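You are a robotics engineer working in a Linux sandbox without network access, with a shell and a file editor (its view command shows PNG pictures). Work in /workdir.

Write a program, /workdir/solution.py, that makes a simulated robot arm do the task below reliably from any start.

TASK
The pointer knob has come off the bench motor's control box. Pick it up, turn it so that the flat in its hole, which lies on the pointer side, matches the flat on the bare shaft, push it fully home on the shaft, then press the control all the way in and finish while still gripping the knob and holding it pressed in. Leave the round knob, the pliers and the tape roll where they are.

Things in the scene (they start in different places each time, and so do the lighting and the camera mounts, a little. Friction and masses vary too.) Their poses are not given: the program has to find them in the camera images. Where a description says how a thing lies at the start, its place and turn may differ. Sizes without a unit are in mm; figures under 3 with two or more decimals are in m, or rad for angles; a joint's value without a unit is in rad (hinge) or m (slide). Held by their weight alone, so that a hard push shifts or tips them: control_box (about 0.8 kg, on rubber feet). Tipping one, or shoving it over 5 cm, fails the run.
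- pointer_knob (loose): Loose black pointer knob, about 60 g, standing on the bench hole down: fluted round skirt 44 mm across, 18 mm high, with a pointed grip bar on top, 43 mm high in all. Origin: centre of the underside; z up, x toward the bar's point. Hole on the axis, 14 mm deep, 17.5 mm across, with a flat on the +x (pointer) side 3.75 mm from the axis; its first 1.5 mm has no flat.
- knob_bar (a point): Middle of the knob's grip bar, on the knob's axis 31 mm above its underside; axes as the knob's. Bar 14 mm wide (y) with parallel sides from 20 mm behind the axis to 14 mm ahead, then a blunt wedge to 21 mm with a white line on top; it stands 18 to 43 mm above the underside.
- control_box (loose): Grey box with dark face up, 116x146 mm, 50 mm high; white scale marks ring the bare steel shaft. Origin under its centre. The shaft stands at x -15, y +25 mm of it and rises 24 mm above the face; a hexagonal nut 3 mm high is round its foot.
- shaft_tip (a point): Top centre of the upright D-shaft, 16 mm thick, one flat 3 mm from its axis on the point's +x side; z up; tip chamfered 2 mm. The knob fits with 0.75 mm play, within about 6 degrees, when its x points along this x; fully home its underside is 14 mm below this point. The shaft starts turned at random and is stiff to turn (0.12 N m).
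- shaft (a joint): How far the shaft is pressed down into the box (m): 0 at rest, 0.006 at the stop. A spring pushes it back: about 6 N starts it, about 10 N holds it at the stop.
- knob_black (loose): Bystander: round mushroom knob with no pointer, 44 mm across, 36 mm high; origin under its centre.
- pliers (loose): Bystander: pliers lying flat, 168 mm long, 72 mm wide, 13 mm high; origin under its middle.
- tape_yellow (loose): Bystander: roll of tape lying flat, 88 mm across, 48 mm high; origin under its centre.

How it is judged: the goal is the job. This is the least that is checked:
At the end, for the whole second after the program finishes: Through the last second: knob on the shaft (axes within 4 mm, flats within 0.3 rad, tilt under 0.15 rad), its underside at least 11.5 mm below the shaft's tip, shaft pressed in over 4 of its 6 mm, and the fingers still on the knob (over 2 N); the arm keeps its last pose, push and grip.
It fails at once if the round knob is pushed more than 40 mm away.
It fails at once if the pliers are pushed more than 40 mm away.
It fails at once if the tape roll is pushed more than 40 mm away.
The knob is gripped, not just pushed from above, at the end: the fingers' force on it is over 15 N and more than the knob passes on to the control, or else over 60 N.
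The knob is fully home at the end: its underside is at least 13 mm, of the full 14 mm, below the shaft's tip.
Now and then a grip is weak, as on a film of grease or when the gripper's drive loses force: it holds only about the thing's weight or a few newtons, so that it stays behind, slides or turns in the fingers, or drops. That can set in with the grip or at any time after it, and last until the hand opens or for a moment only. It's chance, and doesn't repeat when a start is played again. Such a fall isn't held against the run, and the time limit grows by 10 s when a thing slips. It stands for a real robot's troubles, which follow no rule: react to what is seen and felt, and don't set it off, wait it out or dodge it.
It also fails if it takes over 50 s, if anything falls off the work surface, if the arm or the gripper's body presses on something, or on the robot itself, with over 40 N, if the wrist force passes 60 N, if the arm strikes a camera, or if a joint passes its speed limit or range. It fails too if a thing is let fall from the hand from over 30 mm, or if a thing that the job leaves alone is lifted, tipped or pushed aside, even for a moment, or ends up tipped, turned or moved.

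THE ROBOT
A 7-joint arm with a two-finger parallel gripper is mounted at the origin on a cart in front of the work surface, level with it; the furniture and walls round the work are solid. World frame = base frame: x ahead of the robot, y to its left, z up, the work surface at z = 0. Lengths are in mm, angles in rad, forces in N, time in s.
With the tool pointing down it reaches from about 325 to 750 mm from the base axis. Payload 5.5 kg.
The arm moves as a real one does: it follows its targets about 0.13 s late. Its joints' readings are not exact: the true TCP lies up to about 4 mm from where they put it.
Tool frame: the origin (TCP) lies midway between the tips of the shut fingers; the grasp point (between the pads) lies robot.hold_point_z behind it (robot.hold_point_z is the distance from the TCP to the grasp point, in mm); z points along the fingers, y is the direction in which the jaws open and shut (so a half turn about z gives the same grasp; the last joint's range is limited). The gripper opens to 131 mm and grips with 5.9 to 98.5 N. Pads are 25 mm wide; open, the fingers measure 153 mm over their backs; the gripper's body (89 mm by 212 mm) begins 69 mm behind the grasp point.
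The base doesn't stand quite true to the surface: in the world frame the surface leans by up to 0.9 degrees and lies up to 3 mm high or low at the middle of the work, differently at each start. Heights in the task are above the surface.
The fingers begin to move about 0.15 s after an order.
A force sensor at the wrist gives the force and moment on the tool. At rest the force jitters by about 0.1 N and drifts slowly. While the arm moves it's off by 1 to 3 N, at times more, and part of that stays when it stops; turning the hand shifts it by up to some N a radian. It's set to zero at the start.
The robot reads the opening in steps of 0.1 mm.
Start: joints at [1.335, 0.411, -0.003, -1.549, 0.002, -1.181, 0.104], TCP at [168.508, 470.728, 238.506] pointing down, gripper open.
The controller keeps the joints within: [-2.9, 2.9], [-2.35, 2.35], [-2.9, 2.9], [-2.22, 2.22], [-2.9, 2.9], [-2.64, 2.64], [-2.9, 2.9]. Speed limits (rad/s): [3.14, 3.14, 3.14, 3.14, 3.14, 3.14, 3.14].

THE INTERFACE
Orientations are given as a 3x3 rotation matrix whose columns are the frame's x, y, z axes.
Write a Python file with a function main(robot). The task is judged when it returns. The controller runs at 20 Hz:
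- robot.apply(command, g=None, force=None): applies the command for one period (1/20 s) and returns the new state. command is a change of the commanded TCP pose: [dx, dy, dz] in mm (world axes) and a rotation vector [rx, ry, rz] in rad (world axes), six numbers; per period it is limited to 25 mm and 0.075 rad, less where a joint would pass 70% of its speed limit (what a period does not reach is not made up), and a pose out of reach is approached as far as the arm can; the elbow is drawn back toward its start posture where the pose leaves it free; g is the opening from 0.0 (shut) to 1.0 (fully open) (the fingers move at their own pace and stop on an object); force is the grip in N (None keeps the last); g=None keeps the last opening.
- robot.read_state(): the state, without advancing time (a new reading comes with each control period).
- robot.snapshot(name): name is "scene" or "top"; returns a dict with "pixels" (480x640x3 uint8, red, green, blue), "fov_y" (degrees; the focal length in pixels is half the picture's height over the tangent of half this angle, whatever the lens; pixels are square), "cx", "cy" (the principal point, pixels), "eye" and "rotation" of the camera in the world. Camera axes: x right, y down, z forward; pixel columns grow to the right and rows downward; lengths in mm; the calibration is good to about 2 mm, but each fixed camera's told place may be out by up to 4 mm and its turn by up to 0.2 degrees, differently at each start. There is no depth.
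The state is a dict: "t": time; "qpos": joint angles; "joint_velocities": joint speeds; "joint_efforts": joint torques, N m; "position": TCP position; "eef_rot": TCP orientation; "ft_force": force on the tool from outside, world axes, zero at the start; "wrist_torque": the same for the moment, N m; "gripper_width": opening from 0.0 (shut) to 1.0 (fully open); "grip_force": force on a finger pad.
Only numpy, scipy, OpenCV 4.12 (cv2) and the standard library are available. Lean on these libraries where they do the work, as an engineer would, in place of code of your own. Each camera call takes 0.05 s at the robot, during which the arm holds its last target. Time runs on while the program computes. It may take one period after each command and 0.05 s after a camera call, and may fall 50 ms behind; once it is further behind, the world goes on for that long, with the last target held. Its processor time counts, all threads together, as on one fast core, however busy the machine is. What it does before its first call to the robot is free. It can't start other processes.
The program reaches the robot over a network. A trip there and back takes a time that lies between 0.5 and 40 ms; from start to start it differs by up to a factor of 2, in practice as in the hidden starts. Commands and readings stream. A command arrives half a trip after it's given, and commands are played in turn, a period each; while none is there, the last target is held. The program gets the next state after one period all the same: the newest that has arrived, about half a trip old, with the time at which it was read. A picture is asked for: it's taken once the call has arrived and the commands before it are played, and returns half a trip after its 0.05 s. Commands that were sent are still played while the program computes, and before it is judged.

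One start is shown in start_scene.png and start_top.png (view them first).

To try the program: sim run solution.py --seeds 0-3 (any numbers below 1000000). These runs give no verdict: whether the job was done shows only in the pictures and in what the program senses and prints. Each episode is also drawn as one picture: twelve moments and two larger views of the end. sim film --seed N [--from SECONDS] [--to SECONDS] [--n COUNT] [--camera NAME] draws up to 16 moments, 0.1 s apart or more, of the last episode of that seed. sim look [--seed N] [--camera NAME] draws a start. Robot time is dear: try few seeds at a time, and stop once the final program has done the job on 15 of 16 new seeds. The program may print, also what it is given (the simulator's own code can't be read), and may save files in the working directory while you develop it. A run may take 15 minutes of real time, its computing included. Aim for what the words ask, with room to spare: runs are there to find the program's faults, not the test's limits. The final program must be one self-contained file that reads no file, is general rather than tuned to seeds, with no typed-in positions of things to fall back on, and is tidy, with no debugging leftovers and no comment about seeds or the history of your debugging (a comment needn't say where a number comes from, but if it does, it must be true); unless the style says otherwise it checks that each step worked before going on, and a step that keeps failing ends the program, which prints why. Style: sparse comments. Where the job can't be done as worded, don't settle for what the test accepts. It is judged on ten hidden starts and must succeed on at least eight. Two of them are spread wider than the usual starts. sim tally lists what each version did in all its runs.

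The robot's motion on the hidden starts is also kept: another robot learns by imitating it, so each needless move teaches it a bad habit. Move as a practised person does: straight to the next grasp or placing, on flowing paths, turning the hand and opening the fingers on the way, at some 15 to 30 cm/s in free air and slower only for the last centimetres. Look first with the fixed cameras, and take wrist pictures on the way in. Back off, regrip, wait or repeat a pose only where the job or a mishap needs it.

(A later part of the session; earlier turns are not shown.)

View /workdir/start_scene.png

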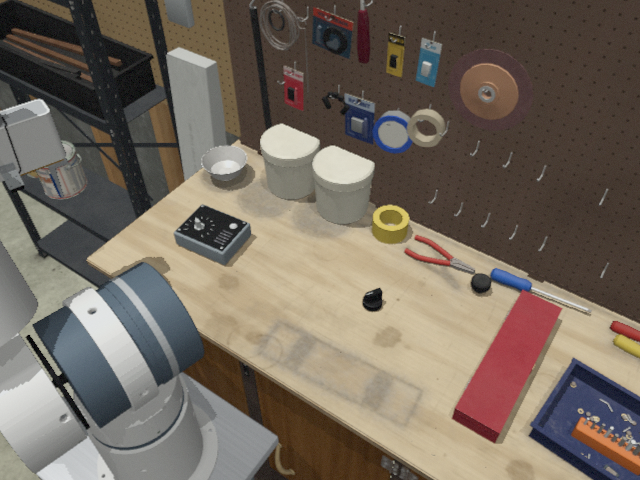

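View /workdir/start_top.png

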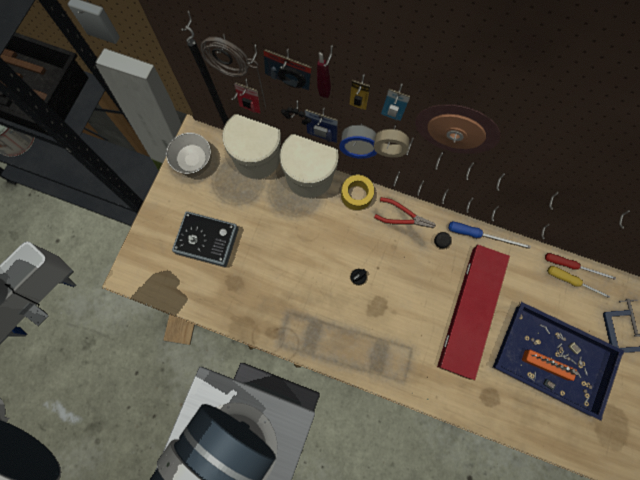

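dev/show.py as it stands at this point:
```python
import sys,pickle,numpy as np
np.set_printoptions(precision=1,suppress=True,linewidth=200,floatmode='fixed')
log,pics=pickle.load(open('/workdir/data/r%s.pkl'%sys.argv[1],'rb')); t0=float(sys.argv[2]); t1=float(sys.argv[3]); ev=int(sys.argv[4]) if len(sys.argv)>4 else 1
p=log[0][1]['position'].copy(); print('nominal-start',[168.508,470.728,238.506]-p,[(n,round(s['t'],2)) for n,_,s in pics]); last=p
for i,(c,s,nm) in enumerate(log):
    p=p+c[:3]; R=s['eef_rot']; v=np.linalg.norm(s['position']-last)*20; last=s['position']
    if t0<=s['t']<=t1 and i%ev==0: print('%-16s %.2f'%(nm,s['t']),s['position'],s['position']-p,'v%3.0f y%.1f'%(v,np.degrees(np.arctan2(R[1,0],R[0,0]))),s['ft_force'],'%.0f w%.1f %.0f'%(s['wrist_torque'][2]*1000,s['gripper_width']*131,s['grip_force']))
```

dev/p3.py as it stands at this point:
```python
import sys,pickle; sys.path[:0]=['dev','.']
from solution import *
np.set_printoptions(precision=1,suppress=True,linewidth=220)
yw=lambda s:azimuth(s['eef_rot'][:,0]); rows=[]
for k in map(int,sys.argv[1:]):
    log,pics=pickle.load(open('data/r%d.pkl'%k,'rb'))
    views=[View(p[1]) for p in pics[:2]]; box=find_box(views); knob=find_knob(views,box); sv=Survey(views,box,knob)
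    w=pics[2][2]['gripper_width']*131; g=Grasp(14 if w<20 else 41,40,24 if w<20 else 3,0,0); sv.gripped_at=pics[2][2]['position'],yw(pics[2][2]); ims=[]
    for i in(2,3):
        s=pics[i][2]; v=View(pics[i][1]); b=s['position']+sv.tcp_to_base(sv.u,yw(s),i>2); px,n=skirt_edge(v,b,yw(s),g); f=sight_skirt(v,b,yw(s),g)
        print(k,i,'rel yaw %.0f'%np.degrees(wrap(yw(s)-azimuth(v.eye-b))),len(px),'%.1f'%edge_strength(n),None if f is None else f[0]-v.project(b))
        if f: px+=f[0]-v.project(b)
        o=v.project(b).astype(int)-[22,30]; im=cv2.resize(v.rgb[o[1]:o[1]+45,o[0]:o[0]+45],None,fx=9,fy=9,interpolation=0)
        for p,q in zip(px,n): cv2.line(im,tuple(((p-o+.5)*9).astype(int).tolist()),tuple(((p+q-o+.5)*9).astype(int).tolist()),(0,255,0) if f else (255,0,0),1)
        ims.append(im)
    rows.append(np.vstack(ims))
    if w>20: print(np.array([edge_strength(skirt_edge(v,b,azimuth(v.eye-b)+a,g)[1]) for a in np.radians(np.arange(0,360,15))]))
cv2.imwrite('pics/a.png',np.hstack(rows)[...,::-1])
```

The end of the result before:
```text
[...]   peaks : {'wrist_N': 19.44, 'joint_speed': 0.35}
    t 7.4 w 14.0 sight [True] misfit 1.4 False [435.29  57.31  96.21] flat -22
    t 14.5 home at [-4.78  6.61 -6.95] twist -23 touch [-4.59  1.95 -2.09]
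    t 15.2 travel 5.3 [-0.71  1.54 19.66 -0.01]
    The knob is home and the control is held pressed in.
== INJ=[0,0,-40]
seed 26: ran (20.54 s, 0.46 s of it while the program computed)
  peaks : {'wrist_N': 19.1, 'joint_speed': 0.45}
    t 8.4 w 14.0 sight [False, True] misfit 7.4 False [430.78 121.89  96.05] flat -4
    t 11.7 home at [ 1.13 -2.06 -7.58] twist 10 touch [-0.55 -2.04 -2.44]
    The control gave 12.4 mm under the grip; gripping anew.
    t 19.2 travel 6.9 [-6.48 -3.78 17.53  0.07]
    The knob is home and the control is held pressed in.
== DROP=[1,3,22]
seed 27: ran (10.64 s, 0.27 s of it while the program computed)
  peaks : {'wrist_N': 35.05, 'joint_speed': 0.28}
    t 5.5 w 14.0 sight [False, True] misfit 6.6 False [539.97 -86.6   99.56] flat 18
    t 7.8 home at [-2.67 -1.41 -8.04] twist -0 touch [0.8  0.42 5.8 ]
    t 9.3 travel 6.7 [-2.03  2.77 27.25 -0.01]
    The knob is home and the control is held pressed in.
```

```bash
cd /workdir; python3 dev/show.py 25 8.3 15.3 2 | cut -c17-; python3 dev/show.py 26 10.3 19.3 2| cut -c12-; python3 dev/show.py 27 6.5 9.4 2| cut -c17-; ls pics | tail -8
```

```text
.2 3.8 5.8] [('scene', 0.06), ('top', 0.12), ('scene', 4.92), ('scene', 7.43)]
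 8.33 [430.0  59.8 116.3] [ 1.9  4.2 15.5] v 91 y-8.9 [ 1.0  1.1 -0.3] -5 w13.7 73
 8.43 [430.2  59.8 109.5] [ 2.1  4.2 11.5] v 60 y-7.9 [-0.2  0.5  0.5] 1 w13.7 73
h 8.53 [430.4  59.5 105.6] [2.4 4.0 9.4] v 33 y-7.4 [-0.2  0.6 -0.6] -3 w13.7 73
h 8.63 [431.1  59.7 103.4] [3.1 4.1 9.3] v 23 y-7.1 [-0.6  0.4  0.3] -9 w13.7 73
 8.73 [431.3  60.4 100.8] [3.2 4.8 9.0] v 29 y-7.0 [-0.2  0.9  0.5] -10 w13.7 73
 8.83 [431.0  59.7  98.4] [2.9 4.2 8.8] v 27 y-7.2 [ 0.0  0.2 -0.0] -4 w13.7 73
 8.93 [430.7  59.1  96.2] [2.6 3.5 8.8] v 22 y-7.2 [ 0.1 -0.0  0.2] -3 w13.7 73
 9.03 [430.7  59.3  94.1] [2.6 3.7 8.9] v 20 y-7.2 [-0.2  0.4  4.8] 5 w13.7 73
 9.13 [430.8  59.3  92.2] [2.2 3.1 7.3] v 20 y-7.2 [-0.4 -0.6  6.2] -0 w13.7 73
 9.23 [430.7  59.4  91.1] [2.7 2.4 6.2] v  9 y-6.7 [-0.2 -0.7  6.7] -29 w13.7 73
 9.33 [430.4  59.3  90.2] [2.9 3.4 5.2] v 18 y-3.4 [2.3 0.2 7.5] -29 w13.7 73
 9.43 [428.8  59.4  88.5] [0.5 4.6 3.5] v 20 y1.2 [ 0.8 -0.3  9.7] -13 w13.7 73
 9.53 [428.6  58.5  88.4] [-0.8  4.1  3.5] v 10 y4.7 [-0.9  1.7  8.5] 6 w13.7 73
 9.63 [429.1  57.7  88.3] [-1.5  3.0  3.3] v  9 y6.2 [-1.0  1.9  9.0] 20 w13.7 73
 9.73 [429.4  57.7  88.6] [-2.0  1.9  3.6] v  6 y6.2 [-3.5 -0.0  9.1] 9 w13.7 73
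 9.83 [431.6  58.6  89.8] [0.2 1.6 4.9] v 28 y3.7 [-1.0  0.2  7.7] 9 w13.7 73
 9.93 [431.9  59.4  89.8] [0.8 1.3 4.9] v  9 y-0.7 [-0.9 -0.8  7.6] -2 w13.7 73
 10.03 [432.6  60.8  89.9] [2.3 1.7 5.0] v 12 y-6.1 [ 0.6 -0.4  6.8] -11 w13.7 73
 10.13 [432.7  61.5  90.1] [3.5 2.0 5.1] v  7 y-12.0 [ 3.1 -1.1  6.4] 2 w13.7 73
 10.23 [432.4  62.0  90.2] [4.1 2.6 5.3] v  5 y-17.7 [ 3.1 -3.2  7.0] 3 w13.7 72
 10.33 [431.2  62.5  90.1] [3.6 3.9 5.2] v 22 y-22.7 [1.0 3.1 7.1] 1 w13.7 73
 10.43 [429.9  62.8  89.9] [3.2 4.9 4.9] v  9 y-26.4 [0.2 1.5 8.1] 12 w13.7 73
 10.53 [429.2  62.3  89.9] [3.1 5.4 4.9] v 10 y-28.6 [0.6 1.3 8.1] 9 w13.7 73
 10.63 [428.9  61.7  90.0] [3.0 6.1 5.0] v  3 y-29.1 [0.7 1.5 8.2] 7 w13.7 73
 10.73 [428.6  60.5  89.7] [2.6 6.1 4.7] v 24 y-28.1 [0.9 2.0 9.9] 3 w13.7 73
 10.83 [427.2  58.1  88.5] [0.6 4.8 3.6] v 19 y-25.1 [ 0.7  1.1 11.0] -7 w13.7 72
 10.93 [427.3  57.0  88.5] [-0.1  4.6  3.5] v 12 y-20.5 [ 0.6  0.9 11.2] -6 w13.7 73
 11.03 [427.8  55.9  88.5] [-0.6  4.1  3.4] v 12 y-14.8 [-0.8  0.1  9.4] -10 w13.7 73
 11.13 [428.6  55.0  88.5] [-1.1  3.5  3.4] v 12 y-8.3 [-0.1  0.2  9.1] -16 w13.7 73
 11.23 [429.6  54.3  88.5] [-1.3  2.9  3.4] v 12 y-1.5 [ 1.2  0.1 10.1] -6 w13.7 73
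 11.33 [430.7  54.0  88.4] [-1.4  2.3  3.4] v 12 y5.2 [-0.2 -0.5  9.1] -12 w13.7 73
 11.43 [431.9  54.1  88.4] [-1.4  1.8  3.3] v 12 y11.5 [-0.6 -0.7 10.0] -3 w13.7 73
 11.53 [433.0  54.6  88.4] [-1.2  1.4  3.3] v 13 y16.9 [-0.1 -1.8 10.1] -4 w13.7 73
 11.63 [434.1  55.3  88.3] [-0.7  1.1  3.2] v 13 y21.1 [-0.8 -1.0  9.8] 1 w13.7 73
 11.73 [435.1  56.2  88.3] [-0.0  0.9  3.2] v 13 y24.0 [ 0.4 -1.6  9.6] 5 w13.7 73
 11.83 [435.6  57.5  88.3] [0.4 0.9 3.2] v 14 y25.3 [0.3 1.9 8.4] -3 w13.7 72
 11.93 [435.4  58.4  88.4] [0.4 0.7 3.3] v 20 y25.4 [ 0.9 -0.8  7.9] -9 w13.7 72
 12.03 [435.6  60.1  89.7] [1.1 1.2 4.6] v 20 y23.5 [-1.3 -1.1  7.2] -13 w13.7 73
 12.13 [435.6  61.0  90.1] [1.9 1.2 5.0] v  7 y20.0 [-0.0 -2.2  6.1] -6 w13.7 73
 12.23 [435.3  61.6  90.1] [2.5 1.2 5.1] v  7 y15.1 [ 0.4 -3.5  7.9] -3 w13.7 73
 12.33 [434.6  61.9  90.2] [2.9 1.4 5.1] v 11 y9.0 [ 1.1 -5.3  6.2] -6 w14.0 16
 12.43 [433.2  62.6  90.0] [1.5 2.1 4.9] v 17 y2.8 [ 1.1 -3.2  6.0] -50 w13.7 69
 12.53 [432.9  62.9  89.8] [1.2 2.4 4.8] v 11 y0.3 [-0.1 -1.3  7.8] -8 w16.2 3
 12.63 [432.8  63.8  89.8] [1.1 3.3 4.7] v  3 y-0.4 [ 0.1 -0.4  6.9] -2 w19.6 3
 12.73 [432.9  63.8  89.8] [1.1 3.3 4.8] v  1 y-0.6 [0.3 0.0 7.1] -3 w20.0 3
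 12.83 [432.5  62.5  89.9] [0.8 2.0 4.9] v 17 y-0.7 [-0.1 -2.0  7.3] -21 w13.7 69
 12.93 [432.4  62.5  89.9] [1.2 2.2 4.9] v  4 y-0.7 [-0.3 -2.5  7.6] -13 w13.7 69
 13.03 [432.4  62.5  90.0] [2.5 2.2 5.0] v  5 y-3.6 [-0.0 -3.7  7.1] -2 w13.9 33
 13.13 [431.5  62.6  89.9] [1.5 2.3 4.9] v 15 y-9.2 [-1.1 -2.4  5.9] -35 w14.0 6
 13.23 [430.9  63.0  89.6] [0.9 2.7 4.6] v  8 y-11.6 [-0.3  0.3  7.3] -3 w16.4 3
 13.33 [430.0  63.7  89.1] [0.0 3.5 4.1] v 17 y-12.3 [-0.7  0.4  0.4] -10 w19.6 0
 13.43 [430.6  63.8  89.6] [0.6 3.6 4.6] v 11 y-12.6 [0.2 0.1 1.1] -11 w20.0 0
 13.53 [430.4  63.3  89.8] [0.5 3.1 4.8] v 15 y-12.7 [-2.1 -1.9  1.3] -35 w13.9 68
 13.63 [430.4  63.4  89.8] [1.1 3.4 4.8] v  2 y-12.8 [-1.2 -2.6  0.8] -36 w13.9 68
 13.73 [430.8  63.6  90.2] [2.8 4.3 7.4] v  9 y-14.8 [-2.3 -0.5 -0.9] -32 w13.9 68
 13.83 [430.5  63.4  89.8] [2.5 4.0 9.2] v 10 y-16.2 [-0.9  0.1  2.0] -12 w13.9 68
 13.93 [431.0  63.4  88.3] [3.8 4.1 8.1] v 18 y-16.7 [-4.9  0.4  6.4] -17 w13.9 68
 14.03 [430.6  63.5  86.7] [5.1 4.6 6.6] v 15 y-19.7 [-0.1 -0.3  5.8] 3 w13.9 68
 14.13 [430.2  63.4  86.6] [5.8 5.1 6.5] v  3 y-25.9 [2.6 3.0 6.5] 73 w13.9 68
 14.23 [430.7  63.9  86.5] [6.4 5.7 6.4] v  5 y-32.7 [4.3 5.4 7.3] 151 w13.6 69
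 14.33 [430.9  64.1  86.3] [6.0 5.3 6.3] v  3 y-35.7 [4.2 5.2 7.6] 168 w13.6 69
 14.43 [431.0  64.0  85.8] [5.6 4.6 5.8] v 11 y-34.0 [2.2 5.1 8.5] 67 w13.7 69
 14.53 [430.5  63.9  85.1] [4.7 4.0 5.1] v  3 y-30.3 [3.0 2.4 8.9] 44 w13.7 69
 14.63 [430.4  63.8  85.1] [4.6 3.9 6.4] v  1 y-28.0 [1.9 1.1 7.9] 16 w13.7 69
 14.73 [430.4  63.8  84.4] [4.6 3.9 5.9] v 10 y-27.2 [ 1.0  1.6 10.8] 15 w13.7 69
 14.83 [430.4  63.8  84.1] [4.6 3.8 5.8] v  3 y-27.0 [-0.2  2.1 17.2] 7 w13.7 69
 14.93 [430.4  63.8  84.0] [4.6 3.8 5.7] v  0 y-26.9 [-1.0  2.4 19.8] -10 w13.7 69
 15.03 [430.4  63.8  84.0] [4.6 3.8 5.7] v  0 y-26.8 [-0.9  2.2 19.5] -5 w13.7 69
 15.13 [430.4  63.7  84.0] [4.6 3.8 5.7] v  0 y-26.7 [-1.2  2.1 19.5] -9 w13.7 69
rt [ 1.1 -0.3  0.3] [('scene', 0.06), ('top', 0.13), ('scene', 5.15), ('scene', 8.37)]
rt    10.32 [430.2 119.9  92.6] [ 1.1 -0.5  2.4] v 21 y-43.8 [-0.3 -0.4  5.2] -7 w13.7 70
rt    10.43 [430.1 119.8  90.9] [ 0.6 -1.7  0.8] v 13 y-43.8 [-0.0  0.0  6.3] -11 w13.7 70
rt    10.53 [430.0 119.9  90.5] [ 1.6 -1.2  0.4] v  1 y-41.9 [-0.3 -0.2  7.6] -19 w13.7 70
rt    10.62 [429.3 119.9  88.5] [ 0.8  0.1 -1.6] v 27 y-37.6 [2.7 0.6 7.3] -14 w13.7 70
rt    10.72 [429.0 119.8  88.1] [-0.7  0.8 -2.0] v  2 y-33.4 [1.5 2.6 7.5] -27 w13.7 70
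rt    10.82 [429.4 119.5  88.1] [-1.7  0.2 -2.0] v  7 y-30.8 [0.1 4.3 8.2] -22 w13.7 70
rt    10.93 [430.2 119.2  88.1] [-2.0 -1.3 -2.0] v 15 y-30.1 [ 6.0 -1.0  6.5] 56 w13.7 70
rt    11.03 [431.4 119.6  88.7] [-1.6 -1.3 -0.3] v 15 y-31.3 [ 1.3  0.7 -4.3] 37 w13.7 70
rt    11.12 [431.9 119.6  88.7] [-1.2 -1.3  1.9] v  7 y-33.2 [-1.7 -0.0  3.9] 49 w13.7 70
rt    11.22 [431.9 119.6  87.3] [-1.4 -2.6  2.4] v 17 y-34.2 [-1.7  0.0  4.6] 82 w13.7 70
rt    11.32 [431.8 119.6  85.5] [-1.3 -3.2  0.9] v 17 y-37.6 [-1.8 -4.0  4.8] 145 w13.7 70
rt    11.43 [431.7 119.6  84.6] [-1.3 -2.6  0.1] v  7 y-39.4 [-1.5 -4.5  6.0] 146 w13.7 70
rt    11.53 [431.9 119.7  84.5] [-0.9 -2.0  0.0] v  4 y-37.9 [-2.9 -3.5  7.1] 77 w13.7 70
rt    11.62 [431.9 119.9  83.2] [-0.5 -1.5 -1.3] v 16 y-35.2 [-2.7 -2.2  6.5] 91 w13.7 70
      11.72 [431.9 119.9  82.5] [-0.4 -1.4 -1.3] v  5 y-33.2 [-1.2 -0.6  5.6] 61 w13.7 70
      11.82 [431.9 119.9  82.3] [-0.3 -1.3 -1.0] v  4 y-32.0 [-1.7 -0.4  5.9] 64 w13.7 70
      11.93 [432.0 120.0  82.3] [-0.3 -1.3 -0.8] v  2 y-31.5 [-2.5 -0.8  5.7] 66 w13.7 70
      12.03 [432.1 120.0  82.2] [-0.2 -1.2 -0.6] v  1 y-31.3 [-2.8 -0.8  5.4] 64 w13.7 70
      12.12 [432.1 120.1  82.2] [-0.2 -1.1 -0.3] v  2 y-31.1 [-2.8 -1.7  5.0] 78 w13.7 70
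      12.22 [432.0 120.1  82.4] [-0.3 -1.2  0.1] v  2 y-31.1 [-2.5 -0.8  5.0] 71 w13.7 70
      12.32 [432.0 120.1  82.5] [-0.3 -1.2  0.5] v  2 y-31.1 [-2.0 -0.8  4.5] 63 w13.7 70
      12.43 [431.9 120.0  82.2] [-0.4 -1.2  0.4] v  5 y-31.1 [-0.6 -0.5  4.8] 64 w13.7 70
      12.53 [431.8 120.0  81.9] [-0.5 -1.2  0.4] v  3 y-31.1 [-0.0 -0.4  5.0] 60 w13.7 70
      12.62 [431.8 120.0  81.7] [-0.5 -1.2  0.4] v  2 y-31.1 [-0.4 -0.5  5.5] 65 w13.7 70
      12.72 [431.8 120.0  81.4] [-0.5 -1.2  0.4] v  2 y-31.1 [-0.3 -0.3  6.0] 58 w13.7 70
      12.82 [431.8 120.0  81.2] [-0.5 -1.2  0.4] v  2 y-31.1 [-0.7 -0.4  5.9] 73 w13.7 70
      12.93 [431.8 120.0  80.9] [-0.5 -1.3  0.4] v  3 y-31.1 [-0.5 -0.5  5.0] 80 w13.7 70
      13.03 [431.8 120.0  80.7] [-0.5 -1.3  0.4] v  2 y-31.1 [-0.5 -0.8  5.4] 79 w13.7 70
      13.12 [431.8 120.0  80.4] [-0.5 -1.3  0.4] v  2 y-31.1 [-0.3 -0.7  5.8] 86 w13.7 70
      13.22 [431.8 120.0  80.2] [-0.5 -1.3  0.4] v  2 y-31.1 [-0.3 -0.6  5.7] 83 w13.7 70
      13.32 [431.8 120.0  79.9] [-0.5 -1.3  0.4] v  2 y-31.1 [-0.4 -0.8  5.8] 87 w13.7 70
      13.43 [431.8 120.0  79.7] [-0.5 -1.3  0.4] v  2 y-31.1 [-0.6 -0.7  6.3] 83 w13.7 70
      13.53 [431.8 120.0  79.4] [-0.5 -1.3  0.4] v  2 y-31.1 [-0.7 -0.4  6.6] 71 w13.7 70
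      13.62 [431.8 120.0  79.2] [-0.5 -1.3  0.4] v  2 y-31.1 [-0.6 -0.3  6.3] 72 w13.7 70
      13.72 [431.8 120.0  79.0] [-0.5 -1.3  0.4] v  2 y-31.1 [-0.8 -0.9  6.5] 73 w13.7 70
      13.82 [431.8 120.0  78.7] [-0.5 -1.3  0.4] v  2 y-31.1 [-0.5 -0.7  6.5] 73 w13.7 70
      13.93 [431.8 120.0  78.5] [-0.5 -1.3  0.4] v  2 y-31.1 [-0.6 -0.4  6.8] 79 w13.7 70
      14.03 [431.8 120.0  78.2] [-0.5 -1.3  0.4] v  2 y-31.1 [-0.9 -0.3  7.0] 78 w13.7 70
      14.12 [431.8 120.0  78.0] [-0.5 -1.3  0.4] v  2 y-31.1 [-0.7 -0.6  7.1] 74 w13.7 70
      14.22 [431.8 120.0  77.8] [-0.5 -1.3  0.5] v  2 y-31.1 [-0.5 -0.4  7.4] 75 w13.7 70
      14.32 [431.8 120.0  77.5] [-0.5 -1.3  0.5] v  2 y-31.1 [-0.5 -0.3  7.4] 63 w13.7 70
      14.43 [431.8 120.0  77.3] [-0.5 -1.3  0.5] v  2 y-31.1 [-0.8 -0.5  7.8] 63 w13.7 70
      14.53 [431.8 120.0  77.0] [-0.5 -1.3  0.5] v  2 y-31.1 [-0.9 -0.4  7.6] 68 w13.7 70
      14.62 [431.8 120.0  76.8] [-0.5 -1.3  0.5] v  2 y-31.1 [-0.9 -0.4  7.7] 78 w13.7 70
      14.72 [431.8 120.0  76.5] [-0.5 -1.3  0.5] v  2 y-31.1 [-0.9 -0.6  8.2] 71 w13.7 70
      14.82 [431.8 120.0  76.3] [-0.5 -1.3  0.5] v  2 y-31.1 [-1.0 -0.7  8.2] 81 w13.7 70
      14.93 [431.8 120.0  76.2] [-0.5 -1.3  0.6] v  1 y-31.1 [-1.3 -0.5 10.7] 79 w13.7 70
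      15.03 [431.8 120.0  76.1] [-0.4 -1.3  0.7] v  1 y-31.1 [-2.0 -0.7 13.5] 92 w13.7 70
      15.12 [431.9 120.0  76.1] [-0.4 -1.3  0.7] v  0 y-31.1 [-2.5 -0.6 15.4] 89 w13.7 70
      15.22 [431.9 120.0  76.0] [-0.4 -1.3  0.7] v  0 y-31.1 [-2.8 -0.4 16.5] 79 w13.7 70
      15.32 [431.9 120.0  76.0] [-0.4 -1.3  0.7] v  0 y-31.1 [-2.7 -0.6 16.7] 86 w13.7 70
      15.43 [431.9 120.0  76.0] [-0.4 -1.3  0.7] v  0 y-31.1 [-3.0 -0.4 17.0] 85 w13.7 70
      15.53 [431.9 120.0  76.0] [-0.4 -1.3  0.7] v  0 y-31.1 [-3.1 -0.4 17.1] 89 w13.7 70
      15.62 [432.4 120.5  75.5] [ 0.2 -0.7  0.1] v 11 y-31.1 [0.9 0.5 4.7] -5 w20.0 3
      15.72 [432.5 120.6  75.4] [ 0.2 -0.7 -0.9] v  2 y-31.1 [0.4 0.3 4.8] 3 w21.7 3
      15.82 [432.6 120.6  75.6] [ 0.3 -0.6 -4.2] v  3 y-31.1 [-0.5  0.0  4.8] 13 w21.9 3
      15.93 [432.4 120.6  76.3] [ 0.1 -0.7 -8.2] v 11 y-31.1 [1.4 1.2 3.6] 2 w22.0 2
      16.02 [430.7 119.9  79.3] [-1.6 -1.4 -8.1] v 45 y-31.1 [-0.2  0.7 -0.7] -7 w22.0 0
      16.12 [432.3 120.4  84.5] [ 0.0 -0.8 -3.6] v 52 y-31.1 [-0.1 -0.1  0.1] 4 w22.0 0
      16.23 [433.0 120.8  87.3] [ 0.8 -0.5 -0.9] v 20 y-31.0 [ 0.3 -0.3  0.2] 5 w22.0 0
      16.32 [433.0 120.8  87.9] [ 0.8 -0.5 -0.3] v  4 y-31.0 [ 0.2 -0.2 -0.0] 8 w22.0 0
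      16.43 [433.0 120.4  88.0] [ 0.7 -0.9 -0.2] v  7 y-31.0 [ 0.3 -1.9  0.2] 19 w13.9 68
h_down 16.52 [433.0 120.4  88.1] [ 0.7 -0.9 -0.1] v  2 y-31.0 [ 0.1 -1.6 -1.8] 26 w13.9 68
press 16.62 [432.9 120.4  88.1] [ 0.7 -0.8  1.4] v  1 y-31.0 [ 0.6 -2.0 -2.4] 26 w13.9 68
press 16.73 [432.9 120.5  88.1] [ 0.6 -0.8  2.9] v  1 y-31.0 [ 0.5 -2.2 -2.9] 25 w13.9 68
press 16.82 [433.1 120.6  88.1] [ 0.8 -0.7  4.3] v  4 y-31.0 [-2.7 -3.4  0.2] 45 w13.9 68
press 16.93 [433.8 120.9  87.6] [ 1.5 -0.3 -0.2] v 13 y-31.0 [-4.6 -3.4  4.5] 59 w13.9 68
      17.02 [433.9 120.9  87.4] [ 1.6 -0.3  1.1] v  9 y-31.0 [-4.6 -3.5  5.8] 55 w13.9 68
      17.12 [433.7 120.9  87.3] [ 1.5 -0.4  2.4] v  2 y-31.0 [-3.2 -3.1  4.8] 51 w13.9 68
      17.23 [433.7 121.0  87.4] [ 1.4 -0.3  3.9] v  3 y-31.0 [-3.1 -3.5  4.7] 56 w13.9 68
      17.32 [433.7 121.0  86.3] [ 1.5 -0.3  3.8] v 16 y-31.0 [-3.1 -3.8  5.2] 51 w13.9 68
      17.43 [433.8 121.0  85.1] [ 1.5 -0.3  2.8] v 10 y-31.0 [-4.0 -3.7  6.2] 64 w13.9 68
      17.52 [433.8 120.9  84.6] [ 1.6 -0.3  2.6] v  4 y-31.0 [-4.5 -3.6  6.3] 61 w13.9 68
      17.62 [433.8 121.0  84.3] [ 1.6 -0.3  2.6] v  2 y-31.0 [-4.8 -3.8  6.4] 64 w13.9 68
      17.73 [433.8 121.0  84.1] [ 1.6 -0.3  2.6] v  2 y-31.0 [-4.7 -4.1  6.4] 55 w13.9 68
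      17.82 [433.8 121.0  83.9] [ 1.6 -0.3  2.6] v  2 y-31.0 [-5.0 -3.6  6.6] 54 w13.9 68
      17.93 [433.8 121.0  83.6] [ 1.6 -0.3  2.6] v  2 y-31.0 [-4.9 -3.8  6.6] 55 w13.9 68
      18.02 [433.9 121.0  83.4] [ 1.6 -0.3  2.7] v  2 y-31.0 [-5.0 -4.2  6.8] 56 w13.9 68
      18.12 [433.9 121.0  83.2] [ 1.6 -0.3  2.7] v  2 y-31.0 [-4.9 -3.8  7.2] 52 w13.9 68
      18.23 [433.9 121.0  82.9] [ 1.6 -0.3  2.7] v  2 y-31.0 [-5.3 -3.9  7.5] 53 w13.9 68
      18.32 [433.9 121.0  82.7] [ 1.6 -0.3  2.7] v  2 y-31.0 [-5.3 -4.1  7.5] 52 w13.9 68
      18.43 [433.9 121.0  82.5] [ 1.6 -0.3  2.7] v  2 y-31.0 [-5.2 -3.8  7.6] 59 w13.9 68
      18.52 [433.9 121.0  82.2] [ 1.6 -0.3  2.7] v  2 y-31.0 [-5.4 -3.8  8.0] 61 w13.9 68
      18.62 [433.9 121.0  82.0] [ 1.6 -0.3  2.7] v  2 y-31.0 [-5.6 -3.9  7.9] 56 w13.9 68
      18.73 [433.9 121.0  81.8] [ 1.6 -0.3  2.8] v  2 y-31.0 [-5.9 -3.9  9.7] 51 w13.9 68
      18.82 [434.0 120.9  81.7] [ 1.7 -0.3  2.9] v  1 y-31.0 [-6.0 -3.8 12.7] 59 w13.9 68
      18.93 [434.0 120.9  81.7] [ 1.7 -0.4  2.9] v  1 y-31.0 [-6.7 -3.8 14.7] 66 w13.9 68
      19.02 [434.0 120.9  81.6] [ 1.7 -0.4  2.9] v  0 y-31.0 [-6.8 -3.6 16.1] 58 w13.9 68
      19.12 [434.0 120.9  81.6] [ 1.7 -0.4  2.9] v  0 y-31.0 [-6.9 -3.8 16.8] 64 w13.9 68
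      19.23 [434.0 120.9  81.6] [ 1.7 -0.4  2.9] v  0 y-31.0 [-6.8 -3.5 16.7] 70 w13.9 68
.8 3.0 2.4] [('scene', 0.06), ('top', 0.12), ('scene', 3.46), ('scene', 5.47)]
 6.53 [540.8 -85.7 108.4] [2.6 3.9 5.8] v 31 y18.1 [-0.9 -0.3 -0.8] 2 w13.6 70
 6.62 [540.8 -86.0 106.4] [2.6 3.5 6.1] v 19 y18.0 [-1.1 -0.3 -0.6] 3 w13.6 70
 6.72 [540.9 -86.3 104.6] [3.1 3.5 5.0] v 15 y18.0 [-1.7  1.0  5.3] -11 w13.6 70
 6.83 [540.7 -86.4 102.8] [3.6 3.7 3.3] v 16 y17.9 [-0.1  1.1  5.9] -6 w13.6 70
 6.92 [540.2 -86.9 101.5] [3.7 3.5 2.0] v 18 y17.9 [0.6 0.9 7.4] -6 w13.6 70
 7.03 [538.6 -87.6 100.1] [2.8 3.1 0.6] v 25 y17.9 [-0.3 -0.0  7.2] -7 w13.6 70
 7.12 [535.8 -87.6  97.6] [ 1.3  3.1 -0.8] v 21 y17.9 [-0.1 -1.6 -1.0] 2 w13.6 70
 7.22 [535.9 -87.8  98.6] [1.4 3.0 2.3] v  7 y17.9 [-0.6 -0.6 -0.0] 1 w13.6 70
 7.33 [536.0 -87.8  98.2] [1.5 3.0 4.1] v  8 y17.9 [-0.7 -0.1 -0.2] 3 w13.6 70
 7.42 [536.2 -87.7  96.6] [1.6 3.1 4.8] v 16 y17.9 [-0.9 -0.8 -0.4] -1 w13.6 70
 7.53 [536.5 -87.7  95.3] [2.0 3.1 5.7] v 14 y17.9 [-0.4 -0.1  0.0] 5 w13.6 70
 7.62 [536.9 -87.8  94.0] [2.3 3.0 6.5] v 13 y17.9 [-0.4 -0.5 -0.7] -4 w13.6 70
 7.72 [537.2 -87.9  92.7] [2.6 2.8 7.5] v 13 y17.9 [-1.0 -0.6 -0.4] -1 w13.6 70
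 7.83 [537.3 -88.0  91.1] [2.7 2.7 8.1] v 18 y17.9 [-2.5 -0.2  4.9] -8 w13.6 70
 7.92 [537.3 -88.0  88.5] [2.7 2.8 5.7] v 29 y17.9 [-1.4 -0.3  6.9] -0 w13.6 70
 8.03 [537.3 -88.0  87.2] [2.8 2.8 4.7] v  7 y17.9 [-2.0  0.4  8.3] -12 w13.6 70
 8.12 [537.3 -88.0  86.5] [2.8 2.8 4.3] v  8 y17.9 [-1.6  0.3  8.5] -5 w13.6 70
 8.22 [537.3 -88.0  86.0] [2.7 2.8 3.9] v  6 y17.9 [-1.7  0.5  8.8] -0 w13.6 70
 8.32 [537.3 -88.0  85.4] [2.7 2.8 3.6] v  5 y17.9 [-1.2  0.2  9.0] -8 w13.6 70
 8.43 [537.4 -88.0  85.2] [2.8 2.7 3.5] v  1 y17.9 [-2.2  0.8 15.5] -8 w13.6 70
 8.53 [537.4 -88.1  85.0] [2.9 2.7 3.4] v  2 y17.9 [-2.9  1.6 21.7] -9 w13.6 70
 8.62 [537.5 -88.1  84.9] [2.9 2.6 3.2] v  2 y17.9 [-3.8  2.3 27.3] -17 w13.6 70
 8.72 [537.5 -88.2  84.7] [3.0 2.6 3.0] v  1 y17.9 [-4.4  3.3 32.5] -15 w13.6 70
 8.82 [537.6 -88.2  84.7] [3.0 2.5 2.7] v  0 y17.9 [-4.6  3.7 34.5] -17 w13.6 70
 8.93 [537.5 -88.2  84.7] [3.0 2.6 2.5] v  1 y17.9 [-4.0  3.2 31.6] -20 w13.6 70
 9.03 [537.5 -88.2  84.8] [2.9 2.6 2.4] v  1 y17.9 [-3.6  2.8 29.3] -10 w13.6 70
 9.12 [537.5 -88.1  84.8] [2.9 2.6 2.3] v  1 y17.9 [-3.3  2.6 27.9] -9 w13.6 70
 9.22 [537.4 -88.1  84.8] [2.9 2.6 2.3] v  0 y17.9 [-2.8  2.5 26.9] -20 w13.6 70
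 9.32 [537.5 -88.1  84.9] [2.9 2.6 2.2] v  0 y17.9 [-2.9  2.4 26.7] -7 w13.6 70
film_40_23.png
film_41_21.png
film_43_24.png
film_43_25.png
film_44_26.png
film_45_27.png
look_1.png
look_2.png
```

```bash
cd /workdir; export OMP_NUM_THREADS=1 OPENBLAS_NUM_THREADS=1; python3 dev/p3.py 25 27 20 21;  python3 dev/show.py 25 4.2 7.5 2 | cut -c17-
```

View /workdir/pics/a.png

View /workdir/pics/film_43_25.png

```text
25 2 rel yaw 104 0 0.0 None
25 3 rel yaw 115 35 17.4 [0.3 0.1]
27 2 rel yaw -136 41 17.1 [-0.3 -0.4]
27 3 rel yaw 164 40 17.1 [-1.2  0.9]
20 2 rel yaw 95 19 3.6 [ 0.1 -0.8]
20 3 rel yaw 149 41 16.8 [ 1.3 -1.1]
21 2 rel yaw 161 40 16.5 [-1.5 -1.9]
21 3 rel yaw 129 42 17.5 [-3.4 -2.8]
.2 3.8 5.8] [('scene', 0.06), ('top', 0.12), ('scene', 4.92), ('scene', 7.43)]
 4.29 [ 483.2 -306.4   32.5] [ 3.3  4.0 13.5] v 86 y-58.3 [-0.6  0.6  0.9] -5 w42.0 0
 4.39 [ 482.7 -306.6   27.1] [2.8 3.9 9.3] v 45 y-58.3 [0.2 0.3 1.0] -9 w42.0 0
 4.49 [ 482.6 -306.8   24.7] [2.7 3.7 7.0] v 20 y-58.3 [0.7 0.1 1.5] -6 w42.0 0
 4.59 [ 481.6 -306.5   22.3] [1.6 4.0 4.7] v 28 y-58.3 [0.2 0.6 0.8] -3 w42.0 0
 4.69 [ 480.9 -306.1   20.9] [1.0 4.4 3.2] v 10 y-58.3 [-0.5  4.2 23.0] -16 w31.0 18
 4.79 [ 482.1 -307.2   22.0] [2.2 3.3 4.4] v 21 y-58.3 [ 1.3 -0.0  6.4] 2 w13.7 73
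 4.97 [ 482.0 -307.2   22.0] [2.1 3.3 4.0] v  0 y-58.3 [1.1 0.8 6.7] 2 w13.7 73
 5.07 [ 481.8 -307.0   22.1] [1.9 3.4 0.8] v  5 y-58.3 [0.5 0.2 4.4] 1 w13.7 73
 5.17 [ 481.2 -306.4   23.2] [ 1.4  3.7 -6.8] v 21 y-58.3 [-0.8  0.1 -0.8] -10 w13.7 73
 5.27 [ 481.2 -306.0   30.7] [  1.6   2.5 -14.8] v 92 y-58.3 [-0.2  0.9 -0.1] -4 w13.7 73
 5.37 [ 480.7 -305.1   44.7] [  1.6  -0.9 -22.5] v156 y-58.4 [ 1.3  0.1 -2.4] -5 w13.7 73
 5.47 [ 479.1 -303.9   64.7] [  1.2  -8.7 -27.0] v215 y-58.3 [ 1.4 -2.3 -2.2] -12 w13.7 73
 5.57 [ 479.0 -298.4   88.9] [  3.0 -18.3 -25.6] v258 y-57.3 [-1.0 -1.1  0.1] -6 w13.7 73
 5.67 [ 477.8 -285.9  112.6] [  4.6 -26.5 -19.5] v270 y-55.6 [ 0.1 -0.3  1.3] -0 w13.7 73
 5.77 [ 476.0 -267.7  132.7] [  6.0 -33.0 -11.1] v273 y-53.3 [ 0.9 -0.9  2.3] -7 w13.7 73
 5.87 [ 473.4 -244.4  147.0] [  6.9 -36.3  -4.2] v277 y-50.7 [-1.6  0.6  2.6] -10 w13.7 73
 5.97 [ 470.1 -218.0  156.2] [  7.1 -37.2  -0.5] v284 y-48.0 [0.9 0.5 1.8] -9 w13.7 73
 6.07 [ 465.2 -190.2  162.6] [  5.8 -36.7   0.8] v289 y-45.4 [-2.5  2.6 -2.2] -8 w13.7 73
 6.17 [ 461.8 -162.9  167.9] [  6.0 -36.8   1.5] v279 y-42.9 [0.2 0.4 0.1] -1 w13.7 73
 6.27 [ 458.3 -135.6  172.8] [  6.1 -36.9   2.0] v280 y-40.3 [-0.4  0.9 -0.2] -6 w13.7 73
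 6.37 [ 454.9 -108.3  177.4] [  6.3 -36.9   2.5] v279 y-37.8 [ 1.6  0.5 -2.0] -1 w13.7 73
 6.47 [451.5 -81.0 181.7] [  6.4 -36.1   2.9] v278 y-35.2 [-1.2  0.6  1.9] -6 w13.7 73
 6.57 [449.0 -54.2 185.8] [  7.0 -33.4   3.6] v269 y-32.8 [-0.6 -0.0 -0.7] -10 w13.7 73
 6.67 [446.8 -29.0 189.5] [  7.6 -29.1   4.4] v250 y-30.4 [-0.6 -0.9 -0.2] -18 w13.7 73
 6.77 [443.8  -6.8 192.6] [  6.9 -24.3   5.2] v217 y-28.4 [-2.9  1.0 -0.1] -14 w13.7 73
 6.87 [441.4  12.0 195.2] [  6.3 -19.5   5.9] v182 y-26.6 [0.3 0.7 0.2] -2 w13.7 73
 6.97 [439.3  27.3 197.1] [  5.6 -14.7   6.5] v148 y-25.2 [0.1 0.9 0.5] -3 w13.7 73
 7.07 [437.4  39.9 197.8] [ 4.7 -9.2  6.3] v121 y-24.0 [-0.1 -0.1 -0.7] -2 w13.7 73
 7.17 [435.9  49.0 197.9] [ 3.6 -3.9  5.9] v 82 y-23.1 [ 0.8  0.8 -1.0] 3 w13.7 73
 7.27 [434.9  54.3 198.0] [2.8 0.1 5.8] v 45 y-22.6 [-0.3  0.4  0.6] 0 w13.7 73
 7.37 [434.2  56.6 198.0] [2.1 2.3 5.8] v 19 y-22.4 [-0.6  0.8  0.1] -11 w13.7 73
```

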